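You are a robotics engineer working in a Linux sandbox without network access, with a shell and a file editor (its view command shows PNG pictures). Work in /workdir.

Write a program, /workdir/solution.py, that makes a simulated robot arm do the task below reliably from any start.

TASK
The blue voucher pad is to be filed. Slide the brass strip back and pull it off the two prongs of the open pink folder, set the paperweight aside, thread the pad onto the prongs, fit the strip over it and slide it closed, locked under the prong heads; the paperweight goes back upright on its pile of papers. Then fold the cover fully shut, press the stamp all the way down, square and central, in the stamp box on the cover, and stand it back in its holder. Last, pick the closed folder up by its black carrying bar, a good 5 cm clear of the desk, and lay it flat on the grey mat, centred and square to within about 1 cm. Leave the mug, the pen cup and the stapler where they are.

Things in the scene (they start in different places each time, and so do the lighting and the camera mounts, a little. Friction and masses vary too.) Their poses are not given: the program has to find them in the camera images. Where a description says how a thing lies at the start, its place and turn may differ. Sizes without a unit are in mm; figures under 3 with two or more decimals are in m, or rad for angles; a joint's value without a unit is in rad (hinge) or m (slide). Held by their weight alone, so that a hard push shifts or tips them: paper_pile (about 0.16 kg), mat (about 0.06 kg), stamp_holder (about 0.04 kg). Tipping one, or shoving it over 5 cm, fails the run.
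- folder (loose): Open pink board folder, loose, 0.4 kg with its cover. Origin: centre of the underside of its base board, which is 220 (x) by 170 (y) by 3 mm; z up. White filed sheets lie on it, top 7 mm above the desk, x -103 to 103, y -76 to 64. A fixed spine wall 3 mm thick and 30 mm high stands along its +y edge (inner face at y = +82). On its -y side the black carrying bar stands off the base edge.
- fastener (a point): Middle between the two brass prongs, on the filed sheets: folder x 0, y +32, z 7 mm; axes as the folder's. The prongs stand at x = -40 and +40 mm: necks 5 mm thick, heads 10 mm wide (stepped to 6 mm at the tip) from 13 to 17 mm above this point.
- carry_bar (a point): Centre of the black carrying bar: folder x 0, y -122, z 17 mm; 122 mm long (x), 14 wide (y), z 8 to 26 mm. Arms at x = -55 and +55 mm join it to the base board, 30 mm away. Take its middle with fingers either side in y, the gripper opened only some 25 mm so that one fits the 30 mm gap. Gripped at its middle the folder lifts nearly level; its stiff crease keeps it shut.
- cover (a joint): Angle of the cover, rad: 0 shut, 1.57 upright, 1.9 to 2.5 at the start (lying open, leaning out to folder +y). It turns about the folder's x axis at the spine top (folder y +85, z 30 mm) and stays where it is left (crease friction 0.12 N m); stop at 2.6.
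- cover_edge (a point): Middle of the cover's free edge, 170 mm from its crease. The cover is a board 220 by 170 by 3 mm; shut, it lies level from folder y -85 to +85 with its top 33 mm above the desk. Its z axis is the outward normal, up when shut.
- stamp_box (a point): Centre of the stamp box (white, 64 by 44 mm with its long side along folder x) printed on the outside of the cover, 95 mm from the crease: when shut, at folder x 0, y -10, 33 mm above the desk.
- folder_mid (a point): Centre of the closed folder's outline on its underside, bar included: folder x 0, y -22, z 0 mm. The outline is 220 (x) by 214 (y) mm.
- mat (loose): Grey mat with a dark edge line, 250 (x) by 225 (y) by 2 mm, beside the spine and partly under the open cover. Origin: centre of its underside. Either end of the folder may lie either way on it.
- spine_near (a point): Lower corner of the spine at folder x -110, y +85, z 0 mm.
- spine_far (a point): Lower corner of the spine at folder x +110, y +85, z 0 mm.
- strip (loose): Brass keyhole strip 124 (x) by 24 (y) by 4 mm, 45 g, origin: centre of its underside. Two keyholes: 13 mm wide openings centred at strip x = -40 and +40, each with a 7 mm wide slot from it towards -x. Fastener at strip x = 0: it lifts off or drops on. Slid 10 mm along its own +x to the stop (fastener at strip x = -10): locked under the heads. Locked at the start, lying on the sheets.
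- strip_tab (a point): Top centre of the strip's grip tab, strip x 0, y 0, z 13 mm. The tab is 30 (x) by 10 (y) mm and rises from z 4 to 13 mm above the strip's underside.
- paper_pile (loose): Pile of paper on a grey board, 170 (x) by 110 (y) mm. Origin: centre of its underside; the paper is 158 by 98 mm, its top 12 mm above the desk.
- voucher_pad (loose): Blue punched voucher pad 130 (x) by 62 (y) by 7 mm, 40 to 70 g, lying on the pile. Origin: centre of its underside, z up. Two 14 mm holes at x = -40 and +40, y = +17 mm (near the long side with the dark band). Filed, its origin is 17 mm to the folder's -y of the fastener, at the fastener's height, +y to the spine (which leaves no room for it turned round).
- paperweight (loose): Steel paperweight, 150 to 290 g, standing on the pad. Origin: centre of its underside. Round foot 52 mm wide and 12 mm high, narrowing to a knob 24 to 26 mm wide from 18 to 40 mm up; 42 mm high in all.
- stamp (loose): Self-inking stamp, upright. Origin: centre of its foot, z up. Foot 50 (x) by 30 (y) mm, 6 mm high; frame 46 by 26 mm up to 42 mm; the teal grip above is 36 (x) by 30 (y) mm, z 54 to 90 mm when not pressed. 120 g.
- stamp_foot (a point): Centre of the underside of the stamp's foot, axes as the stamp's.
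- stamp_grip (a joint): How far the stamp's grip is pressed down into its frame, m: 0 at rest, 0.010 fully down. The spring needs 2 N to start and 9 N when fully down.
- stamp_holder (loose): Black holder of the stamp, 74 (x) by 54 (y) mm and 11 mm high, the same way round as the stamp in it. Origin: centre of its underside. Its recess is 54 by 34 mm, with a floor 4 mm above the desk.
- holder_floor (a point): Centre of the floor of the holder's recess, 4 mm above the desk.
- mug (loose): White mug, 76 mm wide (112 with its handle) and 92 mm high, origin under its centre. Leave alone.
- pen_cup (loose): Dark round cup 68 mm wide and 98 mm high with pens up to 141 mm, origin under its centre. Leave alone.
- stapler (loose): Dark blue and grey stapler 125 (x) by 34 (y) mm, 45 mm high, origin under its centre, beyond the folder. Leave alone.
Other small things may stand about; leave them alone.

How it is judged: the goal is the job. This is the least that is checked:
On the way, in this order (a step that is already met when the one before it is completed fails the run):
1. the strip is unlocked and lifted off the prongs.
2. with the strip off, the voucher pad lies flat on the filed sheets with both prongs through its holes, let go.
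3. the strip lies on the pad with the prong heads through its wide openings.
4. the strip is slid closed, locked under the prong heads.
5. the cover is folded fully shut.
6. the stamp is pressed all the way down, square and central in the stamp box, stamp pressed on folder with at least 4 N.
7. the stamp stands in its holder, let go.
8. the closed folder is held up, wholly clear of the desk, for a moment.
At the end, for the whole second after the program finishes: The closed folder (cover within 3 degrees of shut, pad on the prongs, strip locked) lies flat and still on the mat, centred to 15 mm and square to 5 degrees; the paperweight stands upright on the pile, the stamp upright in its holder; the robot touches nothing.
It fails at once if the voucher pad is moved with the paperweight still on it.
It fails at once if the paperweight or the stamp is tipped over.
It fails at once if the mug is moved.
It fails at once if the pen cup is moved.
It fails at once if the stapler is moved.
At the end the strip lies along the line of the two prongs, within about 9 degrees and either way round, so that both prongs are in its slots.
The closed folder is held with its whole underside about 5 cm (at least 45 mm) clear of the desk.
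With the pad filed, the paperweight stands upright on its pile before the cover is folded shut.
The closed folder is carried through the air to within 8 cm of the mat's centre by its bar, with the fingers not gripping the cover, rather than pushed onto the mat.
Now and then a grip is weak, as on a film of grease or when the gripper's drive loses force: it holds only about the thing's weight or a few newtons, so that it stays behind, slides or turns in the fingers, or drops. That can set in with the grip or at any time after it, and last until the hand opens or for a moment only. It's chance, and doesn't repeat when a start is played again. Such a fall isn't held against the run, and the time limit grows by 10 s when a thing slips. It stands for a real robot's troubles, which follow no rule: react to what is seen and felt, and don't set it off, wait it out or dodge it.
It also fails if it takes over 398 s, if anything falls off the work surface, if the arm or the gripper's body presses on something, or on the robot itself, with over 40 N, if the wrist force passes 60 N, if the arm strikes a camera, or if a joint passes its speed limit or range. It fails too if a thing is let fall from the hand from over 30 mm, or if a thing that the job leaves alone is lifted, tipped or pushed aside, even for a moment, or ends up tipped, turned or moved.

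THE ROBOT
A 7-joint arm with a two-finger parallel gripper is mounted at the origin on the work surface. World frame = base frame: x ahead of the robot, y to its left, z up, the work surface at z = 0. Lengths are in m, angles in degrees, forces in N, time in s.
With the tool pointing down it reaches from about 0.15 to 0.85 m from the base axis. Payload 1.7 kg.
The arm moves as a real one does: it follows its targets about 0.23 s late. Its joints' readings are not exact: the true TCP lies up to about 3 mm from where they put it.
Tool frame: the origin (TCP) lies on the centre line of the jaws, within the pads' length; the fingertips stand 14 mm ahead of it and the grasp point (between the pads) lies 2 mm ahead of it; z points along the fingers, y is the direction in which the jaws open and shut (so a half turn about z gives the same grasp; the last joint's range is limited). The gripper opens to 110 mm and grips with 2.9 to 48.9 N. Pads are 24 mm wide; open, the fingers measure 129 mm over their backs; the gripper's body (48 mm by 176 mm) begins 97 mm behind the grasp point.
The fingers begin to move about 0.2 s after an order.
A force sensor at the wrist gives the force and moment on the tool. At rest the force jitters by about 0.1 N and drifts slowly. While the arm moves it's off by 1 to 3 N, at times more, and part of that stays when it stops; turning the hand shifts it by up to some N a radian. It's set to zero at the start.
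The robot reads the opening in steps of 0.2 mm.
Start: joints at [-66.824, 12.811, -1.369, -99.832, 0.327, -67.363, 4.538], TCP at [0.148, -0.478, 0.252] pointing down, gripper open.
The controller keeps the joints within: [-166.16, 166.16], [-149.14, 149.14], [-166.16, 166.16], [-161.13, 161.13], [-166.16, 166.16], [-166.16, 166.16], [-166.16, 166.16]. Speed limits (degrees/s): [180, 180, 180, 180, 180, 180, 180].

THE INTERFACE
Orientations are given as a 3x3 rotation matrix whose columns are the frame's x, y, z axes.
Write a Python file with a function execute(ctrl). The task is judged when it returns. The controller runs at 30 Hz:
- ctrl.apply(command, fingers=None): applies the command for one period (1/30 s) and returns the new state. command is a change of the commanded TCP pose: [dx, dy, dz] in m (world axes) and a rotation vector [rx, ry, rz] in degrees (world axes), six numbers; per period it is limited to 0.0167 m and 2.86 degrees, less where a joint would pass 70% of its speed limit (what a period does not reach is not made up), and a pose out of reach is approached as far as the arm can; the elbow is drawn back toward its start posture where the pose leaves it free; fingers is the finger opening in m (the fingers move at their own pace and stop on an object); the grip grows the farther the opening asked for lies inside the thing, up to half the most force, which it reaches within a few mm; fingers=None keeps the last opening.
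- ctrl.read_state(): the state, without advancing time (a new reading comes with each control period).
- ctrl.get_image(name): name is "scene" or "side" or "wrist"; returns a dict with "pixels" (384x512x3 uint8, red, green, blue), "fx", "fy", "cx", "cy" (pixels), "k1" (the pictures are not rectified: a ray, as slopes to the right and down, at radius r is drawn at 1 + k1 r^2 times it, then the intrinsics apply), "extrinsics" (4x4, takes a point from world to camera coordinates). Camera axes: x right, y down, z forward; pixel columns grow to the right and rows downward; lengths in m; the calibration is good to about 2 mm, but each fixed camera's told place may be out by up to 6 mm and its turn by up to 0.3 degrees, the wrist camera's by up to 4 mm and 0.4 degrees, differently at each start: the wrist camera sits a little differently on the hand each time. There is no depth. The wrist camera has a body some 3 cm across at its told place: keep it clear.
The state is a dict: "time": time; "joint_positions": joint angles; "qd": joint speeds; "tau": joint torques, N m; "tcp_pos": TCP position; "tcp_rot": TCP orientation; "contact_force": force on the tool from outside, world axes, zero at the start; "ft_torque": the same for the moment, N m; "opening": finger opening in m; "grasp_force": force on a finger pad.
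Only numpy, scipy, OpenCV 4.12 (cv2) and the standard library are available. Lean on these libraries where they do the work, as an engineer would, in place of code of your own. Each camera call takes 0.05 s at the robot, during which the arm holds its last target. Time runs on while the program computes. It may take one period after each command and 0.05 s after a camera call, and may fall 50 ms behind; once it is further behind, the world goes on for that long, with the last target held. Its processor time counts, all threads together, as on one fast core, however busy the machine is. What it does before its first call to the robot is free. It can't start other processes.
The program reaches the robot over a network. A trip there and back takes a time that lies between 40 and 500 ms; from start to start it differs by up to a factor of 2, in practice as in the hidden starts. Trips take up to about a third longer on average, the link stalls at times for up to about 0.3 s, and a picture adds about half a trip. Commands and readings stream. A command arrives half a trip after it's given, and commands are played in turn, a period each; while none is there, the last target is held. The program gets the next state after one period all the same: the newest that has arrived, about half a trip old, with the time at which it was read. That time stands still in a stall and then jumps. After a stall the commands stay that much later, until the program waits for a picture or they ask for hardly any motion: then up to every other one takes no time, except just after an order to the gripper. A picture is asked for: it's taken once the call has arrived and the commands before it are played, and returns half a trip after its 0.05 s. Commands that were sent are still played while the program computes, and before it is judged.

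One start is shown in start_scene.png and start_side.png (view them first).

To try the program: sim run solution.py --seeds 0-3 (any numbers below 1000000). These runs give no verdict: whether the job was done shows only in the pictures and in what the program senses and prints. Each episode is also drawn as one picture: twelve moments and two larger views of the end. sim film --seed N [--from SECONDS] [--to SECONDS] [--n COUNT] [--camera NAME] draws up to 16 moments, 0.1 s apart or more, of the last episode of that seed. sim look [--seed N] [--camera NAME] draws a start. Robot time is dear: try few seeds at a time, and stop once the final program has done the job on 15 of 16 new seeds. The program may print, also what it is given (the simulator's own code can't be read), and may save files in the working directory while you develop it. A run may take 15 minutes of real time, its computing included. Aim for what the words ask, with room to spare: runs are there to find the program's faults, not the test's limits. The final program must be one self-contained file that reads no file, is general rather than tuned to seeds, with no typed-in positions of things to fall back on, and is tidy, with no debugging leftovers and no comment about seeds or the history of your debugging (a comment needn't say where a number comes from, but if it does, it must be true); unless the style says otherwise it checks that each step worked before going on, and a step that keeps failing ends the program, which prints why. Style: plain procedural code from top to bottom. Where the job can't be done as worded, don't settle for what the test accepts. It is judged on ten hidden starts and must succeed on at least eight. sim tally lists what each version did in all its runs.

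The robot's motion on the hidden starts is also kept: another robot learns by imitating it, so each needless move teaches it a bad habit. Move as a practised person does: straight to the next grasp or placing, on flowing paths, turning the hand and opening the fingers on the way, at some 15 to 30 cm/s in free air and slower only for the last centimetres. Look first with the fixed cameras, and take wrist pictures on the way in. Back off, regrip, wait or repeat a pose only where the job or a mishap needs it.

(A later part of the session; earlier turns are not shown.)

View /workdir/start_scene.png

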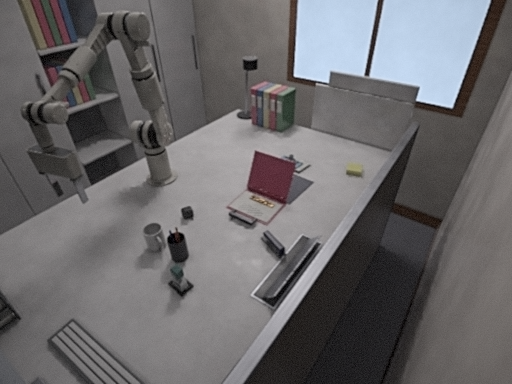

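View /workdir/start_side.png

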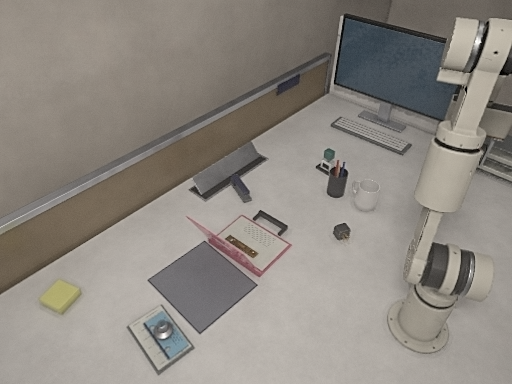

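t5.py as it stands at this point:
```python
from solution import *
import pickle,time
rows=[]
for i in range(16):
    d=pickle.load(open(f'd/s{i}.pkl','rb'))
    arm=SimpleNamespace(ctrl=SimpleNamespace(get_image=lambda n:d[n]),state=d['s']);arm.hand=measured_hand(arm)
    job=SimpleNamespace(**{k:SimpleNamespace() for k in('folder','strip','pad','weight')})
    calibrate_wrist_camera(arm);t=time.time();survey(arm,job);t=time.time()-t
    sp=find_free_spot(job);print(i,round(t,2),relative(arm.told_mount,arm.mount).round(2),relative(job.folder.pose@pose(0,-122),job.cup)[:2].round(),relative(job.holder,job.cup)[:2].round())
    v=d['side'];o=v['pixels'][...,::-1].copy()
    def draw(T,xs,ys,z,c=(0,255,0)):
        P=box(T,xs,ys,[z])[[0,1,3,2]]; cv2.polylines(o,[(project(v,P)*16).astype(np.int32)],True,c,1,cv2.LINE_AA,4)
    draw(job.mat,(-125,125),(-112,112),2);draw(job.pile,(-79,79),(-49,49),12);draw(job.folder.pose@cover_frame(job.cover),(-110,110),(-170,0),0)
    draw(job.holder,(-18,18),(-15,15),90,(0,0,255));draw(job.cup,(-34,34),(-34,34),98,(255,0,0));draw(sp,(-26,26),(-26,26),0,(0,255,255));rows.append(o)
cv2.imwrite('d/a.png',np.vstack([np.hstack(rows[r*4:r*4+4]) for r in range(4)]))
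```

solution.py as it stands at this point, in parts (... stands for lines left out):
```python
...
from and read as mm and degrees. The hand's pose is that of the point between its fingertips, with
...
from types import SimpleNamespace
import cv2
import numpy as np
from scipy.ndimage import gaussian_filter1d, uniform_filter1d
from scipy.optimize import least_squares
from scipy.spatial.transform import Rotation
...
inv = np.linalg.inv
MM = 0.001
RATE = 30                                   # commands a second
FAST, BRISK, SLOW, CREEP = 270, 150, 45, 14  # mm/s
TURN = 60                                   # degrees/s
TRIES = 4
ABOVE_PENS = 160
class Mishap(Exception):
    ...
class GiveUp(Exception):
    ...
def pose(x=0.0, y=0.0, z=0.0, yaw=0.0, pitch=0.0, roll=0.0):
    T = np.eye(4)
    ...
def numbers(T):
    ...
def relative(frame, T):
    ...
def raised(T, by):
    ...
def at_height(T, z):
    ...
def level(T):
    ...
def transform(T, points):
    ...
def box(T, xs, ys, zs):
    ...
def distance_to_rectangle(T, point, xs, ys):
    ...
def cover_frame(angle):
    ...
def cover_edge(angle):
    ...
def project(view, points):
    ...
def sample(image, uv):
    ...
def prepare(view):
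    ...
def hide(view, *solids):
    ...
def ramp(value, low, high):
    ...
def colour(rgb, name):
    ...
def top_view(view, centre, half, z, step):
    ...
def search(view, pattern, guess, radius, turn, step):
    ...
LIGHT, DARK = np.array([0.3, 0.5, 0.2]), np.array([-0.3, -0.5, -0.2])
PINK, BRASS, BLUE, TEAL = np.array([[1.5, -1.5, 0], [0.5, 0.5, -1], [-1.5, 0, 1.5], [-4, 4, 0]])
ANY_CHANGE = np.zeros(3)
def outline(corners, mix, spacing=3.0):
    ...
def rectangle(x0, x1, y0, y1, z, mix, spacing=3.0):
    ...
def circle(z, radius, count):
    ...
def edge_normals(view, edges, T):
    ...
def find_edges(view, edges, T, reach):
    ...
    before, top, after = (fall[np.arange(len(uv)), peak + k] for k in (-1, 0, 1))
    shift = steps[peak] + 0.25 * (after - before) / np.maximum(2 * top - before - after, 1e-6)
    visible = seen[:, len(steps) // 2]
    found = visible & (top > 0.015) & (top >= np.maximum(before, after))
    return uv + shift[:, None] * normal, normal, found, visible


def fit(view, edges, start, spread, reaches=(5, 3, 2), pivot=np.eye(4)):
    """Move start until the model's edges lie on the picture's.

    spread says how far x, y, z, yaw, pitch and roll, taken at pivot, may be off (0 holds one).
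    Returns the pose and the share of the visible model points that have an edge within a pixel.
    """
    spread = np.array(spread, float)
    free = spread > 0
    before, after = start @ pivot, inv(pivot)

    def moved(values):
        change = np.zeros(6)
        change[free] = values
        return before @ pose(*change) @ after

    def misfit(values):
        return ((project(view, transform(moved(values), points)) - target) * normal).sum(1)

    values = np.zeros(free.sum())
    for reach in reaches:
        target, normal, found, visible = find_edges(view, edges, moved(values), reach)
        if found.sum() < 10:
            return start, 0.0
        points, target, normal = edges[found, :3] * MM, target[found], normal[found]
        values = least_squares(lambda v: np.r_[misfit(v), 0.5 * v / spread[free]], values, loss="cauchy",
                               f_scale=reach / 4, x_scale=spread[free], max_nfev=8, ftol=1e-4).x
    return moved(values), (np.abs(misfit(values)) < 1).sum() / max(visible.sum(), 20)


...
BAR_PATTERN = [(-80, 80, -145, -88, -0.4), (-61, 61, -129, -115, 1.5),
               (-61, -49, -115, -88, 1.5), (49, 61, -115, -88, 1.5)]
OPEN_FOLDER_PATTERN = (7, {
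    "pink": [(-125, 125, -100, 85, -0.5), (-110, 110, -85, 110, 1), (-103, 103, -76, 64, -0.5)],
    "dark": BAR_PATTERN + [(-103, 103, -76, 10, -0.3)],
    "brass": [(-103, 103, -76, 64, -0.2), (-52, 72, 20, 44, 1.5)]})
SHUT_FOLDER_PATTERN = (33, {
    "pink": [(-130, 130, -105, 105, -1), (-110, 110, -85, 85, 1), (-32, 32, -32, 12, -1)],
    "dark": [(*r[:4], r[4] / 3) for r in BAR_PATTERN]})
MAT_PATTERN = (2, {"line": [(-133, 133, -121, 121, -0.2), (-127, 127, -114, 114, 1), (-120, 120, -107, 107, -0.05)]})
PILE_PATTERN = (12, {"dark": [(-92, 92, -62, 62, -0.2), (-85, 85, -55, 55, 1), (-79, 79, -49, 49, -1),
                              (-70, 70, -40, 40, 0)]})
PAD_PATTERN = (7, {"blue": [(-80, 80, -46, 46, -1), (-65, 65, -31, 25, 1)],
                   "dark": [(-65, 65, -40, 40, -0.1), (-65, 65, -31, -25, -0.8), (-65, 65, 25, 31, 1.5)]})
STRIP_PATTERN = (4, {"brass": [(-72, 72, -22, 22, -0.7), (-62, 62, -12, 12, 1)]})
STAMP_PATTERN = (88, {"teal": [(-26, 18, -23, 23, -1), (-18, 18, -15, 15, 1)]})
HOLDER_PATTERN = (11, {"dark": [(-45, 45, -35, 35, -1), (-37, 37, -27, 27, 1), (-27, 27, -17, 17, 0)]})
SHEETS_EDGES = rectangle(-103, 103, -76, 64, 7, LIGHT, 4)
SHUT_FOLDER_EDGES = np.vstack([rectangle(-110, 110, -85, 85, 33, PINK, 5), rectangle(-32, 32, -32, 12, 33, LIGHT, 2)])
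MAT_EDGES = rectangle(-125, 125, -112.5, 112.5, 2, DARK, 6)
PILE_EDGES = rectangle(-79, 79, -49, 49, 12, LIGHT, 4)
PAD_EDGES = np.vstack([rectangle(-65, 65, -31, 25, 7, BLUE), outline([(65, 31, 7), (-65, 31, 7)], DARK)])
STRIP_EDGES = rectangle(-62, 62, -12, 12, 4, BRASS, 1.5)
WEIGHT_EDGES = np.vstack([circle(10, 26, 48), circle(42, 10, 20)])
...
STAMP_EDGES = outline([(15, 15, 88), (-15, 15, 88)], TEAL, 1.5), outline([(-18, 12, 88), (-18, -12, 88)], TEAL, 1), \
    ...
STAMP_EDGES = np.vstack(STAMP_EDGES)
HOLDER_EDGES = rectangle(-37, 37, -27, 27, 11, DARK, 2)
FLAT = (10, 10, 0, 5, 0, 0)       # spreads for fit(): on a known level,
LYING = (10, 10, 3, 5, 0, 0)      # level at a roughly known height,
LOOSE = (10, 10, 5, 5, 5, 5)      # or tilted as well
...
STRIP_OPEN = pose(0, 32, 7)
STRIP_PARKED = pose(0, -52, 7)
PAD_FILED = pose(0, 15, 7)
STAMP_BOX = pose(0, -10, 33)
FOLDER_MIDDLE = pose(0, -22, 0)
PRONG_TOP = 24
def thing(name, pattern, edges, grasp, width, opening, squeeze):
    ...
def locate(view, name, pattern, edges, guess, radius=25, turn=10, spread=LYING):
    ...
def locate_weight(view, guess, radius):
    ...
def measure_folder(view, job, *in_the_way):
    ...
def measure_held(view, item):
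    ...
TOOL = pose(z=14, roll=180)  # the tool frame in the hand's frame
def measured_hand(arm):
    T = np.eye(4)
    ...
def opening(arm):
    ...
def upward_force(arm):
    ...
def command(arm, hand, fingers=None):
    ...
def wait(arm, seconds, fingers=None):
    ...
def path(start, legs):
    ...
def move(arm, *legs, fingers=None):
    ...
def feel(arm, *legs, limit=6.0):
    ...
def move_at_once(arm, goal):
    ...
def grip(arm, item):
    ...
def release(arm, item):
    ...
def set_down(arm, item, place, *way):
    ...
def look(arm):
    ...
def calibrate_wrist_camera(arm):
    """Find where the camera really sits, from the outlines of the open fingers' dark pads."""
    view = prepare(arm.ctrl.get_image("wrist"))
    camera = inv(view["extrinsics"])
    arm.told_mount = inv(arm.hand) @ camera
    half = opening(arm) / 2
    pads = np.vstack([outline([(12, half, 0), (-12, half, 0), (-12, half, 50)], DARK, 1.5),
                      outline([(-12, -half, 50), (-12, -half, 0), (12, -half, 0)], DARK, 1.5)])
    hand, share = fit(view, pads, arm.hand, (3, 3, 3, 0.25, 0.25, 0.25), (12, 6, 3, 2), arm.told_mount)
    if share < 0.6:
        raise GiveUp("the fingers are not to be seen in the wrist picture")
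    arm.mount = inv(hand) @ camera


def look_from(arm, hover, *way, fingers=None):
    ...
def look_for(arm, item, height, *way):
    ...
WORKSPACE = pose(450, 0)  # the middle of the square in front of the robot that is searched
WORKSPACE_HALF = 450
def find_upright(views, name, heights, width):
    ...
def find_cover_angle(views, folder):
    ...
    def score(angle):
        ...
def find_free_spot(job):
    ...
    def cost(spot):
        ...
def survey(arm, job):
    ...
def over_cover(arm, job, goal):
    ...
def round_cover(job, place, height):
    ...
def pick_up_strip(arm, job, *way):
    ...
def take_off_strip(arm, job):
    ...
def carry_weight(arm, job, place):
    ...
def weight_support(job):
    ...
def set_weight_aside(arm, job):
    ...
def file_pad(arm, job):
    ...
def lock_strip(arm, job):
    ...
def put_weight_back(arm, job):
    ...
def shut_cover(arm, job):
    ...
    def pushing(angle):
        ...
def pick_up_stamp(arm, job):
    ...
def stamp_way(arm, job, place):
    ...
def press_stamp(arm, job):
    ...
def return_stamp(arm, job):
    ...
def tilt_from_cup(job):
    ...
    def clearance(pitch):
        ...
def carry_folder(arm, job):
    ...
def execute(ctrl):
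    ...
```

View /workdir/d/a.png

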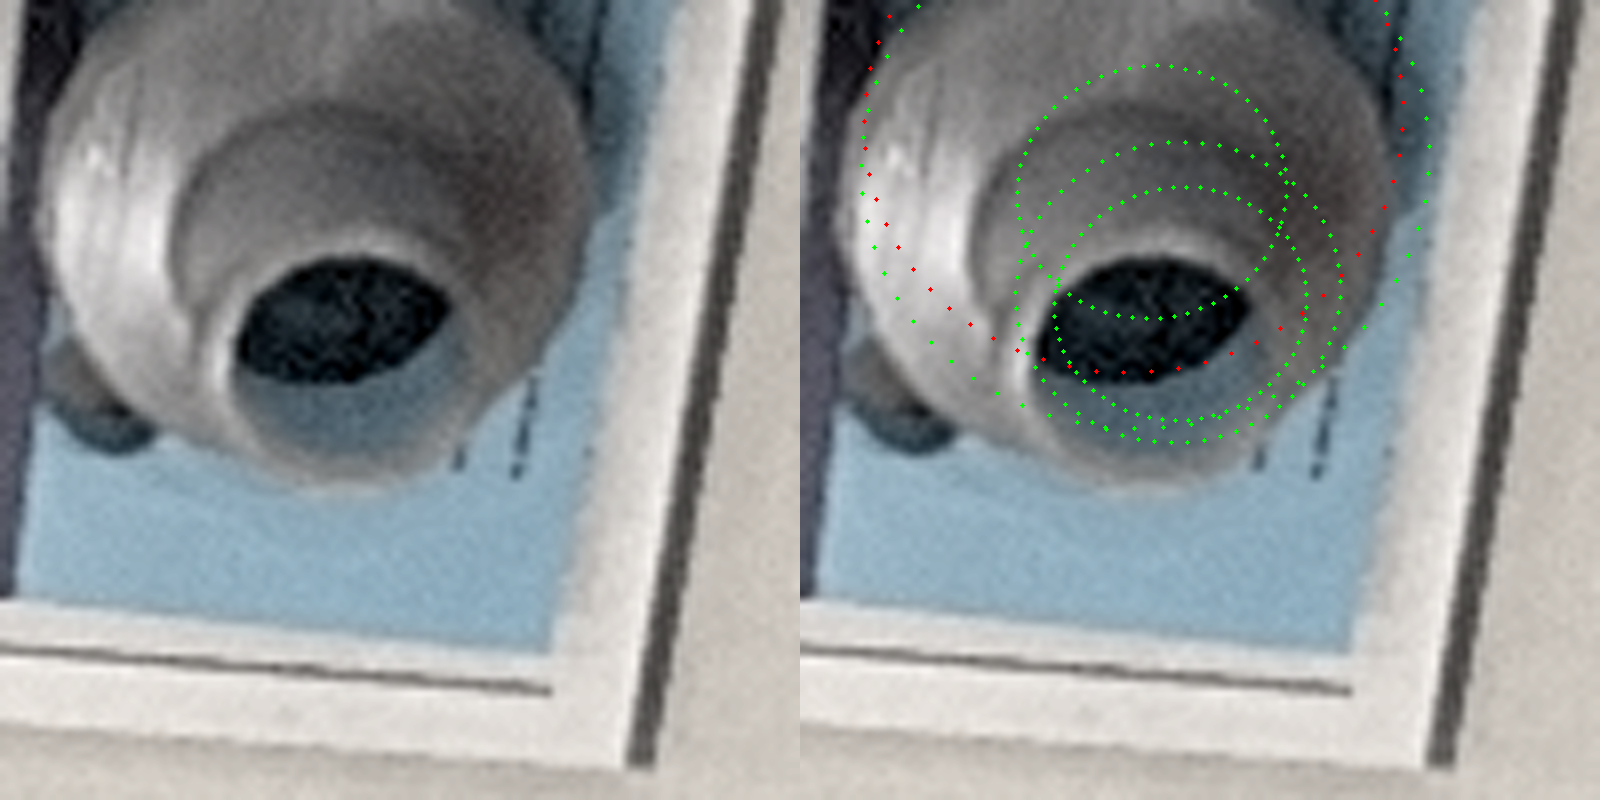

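```bash
cd /workdir; python3 - <<'E'
s=open('solution.py').read()
s=s.replace("""[(12, half, 0), (-12, half, 0), (-12, half, 50)]""","""[(12, -half, 0), (-12, -half, 0), (-12, -half, 50)]""").replace("[(-12, -half, 50), (-12, -half, 0), (12, -half, 0)]","[(-12, half, 50), (-12, half, 0), (12, half, 0)]")
s=s.replace('''        values = least_squares(lambda v: np.r_[misfit(v), 0.5 * v / spread[free]], values, loss="cauchy",
                               f_scale=reach / 4, x_scale=spread[free], max_nfev=8, ftol=1e-4).x
''','''        values = least_squares(lambda v: np.r_[tamed(misfit(v), reach / 4), 0.5 * v / spread[free]], values,
                               x_scale=spread[free], max_nfev=10, ftol=1e-4).x
''')
s=s.replace('''def fit(view, edges''','''def tamed(misfit, scale):
    """Residuals whose squares are the Cauchy loss, so that stray edges count for little."""
    return np.sign(misfit) * scale * np.sqrt(np.log1p((misfit / scale) ** 2))


def fit(view, edges''')
open('solution.py','w').write(s)
E
python3 t5.py
```

View /workdir/d/a.png

```text
   survey [[479.0, 88.0, -9.0], [521.0, 460.0, -9.0], [519.0, 469.0, -6.0], [648.0, 278.0, -1.0], [615.0, -235.0, 0.0], [345.0, -315.0, 0.0]] 122 0.5 0.45 0.93
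0 0.32 [-2.64 -1.05  0.85  0.33  0.2   0.02] [ -72. -296.] [-270.  -80.]
   survey [[559.0, -43.0, 16.0], [458.0, 367.0, 13.0], [461.0, 376.0, 9.0], [574.0, 187.0, -2.0], [555.0, -290.0, 0.0], [605.0, -385.0, 0.0]] 140 0.58 0.45 0.88
1 0.32 [ 1.6  -0.22  0.82  0.2   0.09  0.02] [ -49. -220.] [ 50. -95.]
   survey [[490.0, -128.0, -28.0], [535.0, 478.0, 12.0], [531.0, 480.0, 13.0], [482.0, 253.0, -1.0], [490.0, -400.0, 0.0], [630.0, -380.0, 0.0]] 118 0.64 0.42 0.94
2 0.32 [-1.22 -1.4  -0.64 -0.1  -0.14 -0.02] [243. -33.] [140.  20.]
   survey [[568.0, -131.0, -5.0], [474.0, 430.0, 19.0], [485.0, 422.0, 12.0], [644.0, 236.0, -3.0], [490.0, -390.0, 0.0], [390.0, -315.0, 0.0]] 130 0.58 0.42 1.0
3 0.33 [-1.35  1.17  1.98  0.21  0.1   0.06] [-160.  -78.] [-100.   75.]
   survey [[525.0, -128.0, -4.0], [491.0, 471.0, 4.0], [485.0, 461.0, 12.0], [529.0, 136.0, -3.0], [325.0, -320.0, 0.0], [650.0, -380.0, 0.0]] 136 0.58 0.4 1.0
4 0.32 [-1.29  2.86 -2.41  0.27  0.08 -0.  ] [ 142. -121.] [325. -60.]
   survey [[551.0, -48.0, 0.0], [460.0, 484.0, -2.0], [460.0, 479.0, -3.0], [536.0, 247.0, -0.0], [580.0, -375.0, 0.0], [325.0, -375.0, 0.0]] 110 0.65 0.51 0.87
5 0.33 [-1.97  4.27 -0.5  -0.   -0.03 -0.06] [-226. -205.] [-255.    0.]
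   survey [[551.0, -155.0, 16.0], [502.0, 392.0, 8.0], [509.0, 393.0, 3.0], [526.0, 184.0, 0.0], [520.0, -415.0, 0.0], [405.0, -305.0, 0.0]] 110 0.59 0.47 0.99
6 0.33 [-2.2   0.55  3.35  0.2   0.07  0.02] [-181.   18.] [-115.  110.]
   survey [[562.0, -112.0, -11.0], [449.0, 507.0, 12.0], [446.0, 503.0, 14.0], [534.0, 258.0, -2.0], [525.0, -420.0, 0.0], [640.0, -360.0, 0.0]] 136 0.59 0.29 0.85
7 0.34 [ 0.18  1.12  1.26  0.27 -0.03  0.08] [ 122. -107.] [115.  60.]
   survey [[549.0, 24.0, 0.0], [386.0, 432.0, 0.0], [384.0, 429.0, -7.0], [653.0, 265.0, -3.0], [540.0, -365.0, 0.0], [425.0, -415.0, 0.0]] 110 0.58 0.37 0.88
8 0.34 [ 0.59  0.19  1.23 -0.14 -0.1  -0.  ] [-124. -317.] [-115.  -50.]
   survey [[592.0, -93.0, -2.0], [406.0, 467.0, 3.0], [411.0, 462.0, 4.0], [505.0, 144.0, 3.0], [500.0, -285.0, 0.0], [505.0, -485.0, 0.0]] 134 0.61 0.41 0.99
9 0.34 [-2.51  0.81  1.67  0.06 -0.04 -0.12] [ -73. -273.] [   5. -200.]
   survey [[535.0, -21.0, 0.0], [484.0, 514.0, 11.0], [487.0, 506.0, 11.0], [637.0, 328.0, -2.0], [295.0, -300.0, 0.0], [520.0, -380.0, 0.0]] 124 0.52 0.34 0.98
10 0.34 [ 1.16 -0.37 -1.77  0.2   0.19 -0.03] [ -15. -237.] [225. -80.]
   survey [[546.0, -155.0, -35.0], [539.0, 460.0, 12.0], [537.0, 451.0, 5.0], [470.0, 247.0, 2.0], [590.0, -405.0, 0.0], [365.0, -325.0, 0.0]] 146 0.64 0.34 0.88
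11 0.33 [-1.79 -1.4  -1.66 -0.03 -0.21 -0.01] [ -51. -121.] [-225.   80.]
   survey [[546.0, -40.0, -16.0], [367.0, 341.0, 0.0], [356.0, 347.0, -1.0], [583.0, 207.0, -3.0], [535.0, -440.0, 0.0], [475.0, -255.0, 0.0]] 146 0.62 0.47 0.79
12 0.34 [-0.86  1.89  3.35  0.09  0.12 -0.01] [  -9. -104.] [-60. 185.]
   survey [[562.0, 93.0, 23.0], [438.0, 532.0, 17.0], [429.0, 528.0, 12.0], [521.0, 335.0, -1.0], [520.0, -265.0, 0.0], [475.0, -400.0, 0.0]] 116 0.58 0.48 0.85
13 0.34 [-2.75  0.61  2.38 -0.03 -0.12 -0.1 ] [-274. -297.] [ -45. -135.]
   survey [[527.0, 51.0, 7.0], [520.0, 463.0, -7.0], [513.0, 472.0, -10.0], [435.0, 291.0, -0.0], [600.0, -280.0, 0.0], [475.0, -365.0, 0.0]] 134 0.53 0.36 0.92
14 0.33 [-2.   -0.52  0.78  0.14  0.1  -0.02] [-104. -284.] [-125.  -85.]
   survey [[570.0, 37.0, 2.0], [450.0, 525.0, -14.0], [454.0, 536.0, -7.0], [604.0, 280.0, 3.0], [290.0, -315.0, 0.0], [645.0, -325.0, 0.0]] 144 0.61 0.46 0.84
15 0.34 [2.49 1.59 3.06 0.1  0.12 0.16] [  62. -242.] [355. -10.]
```

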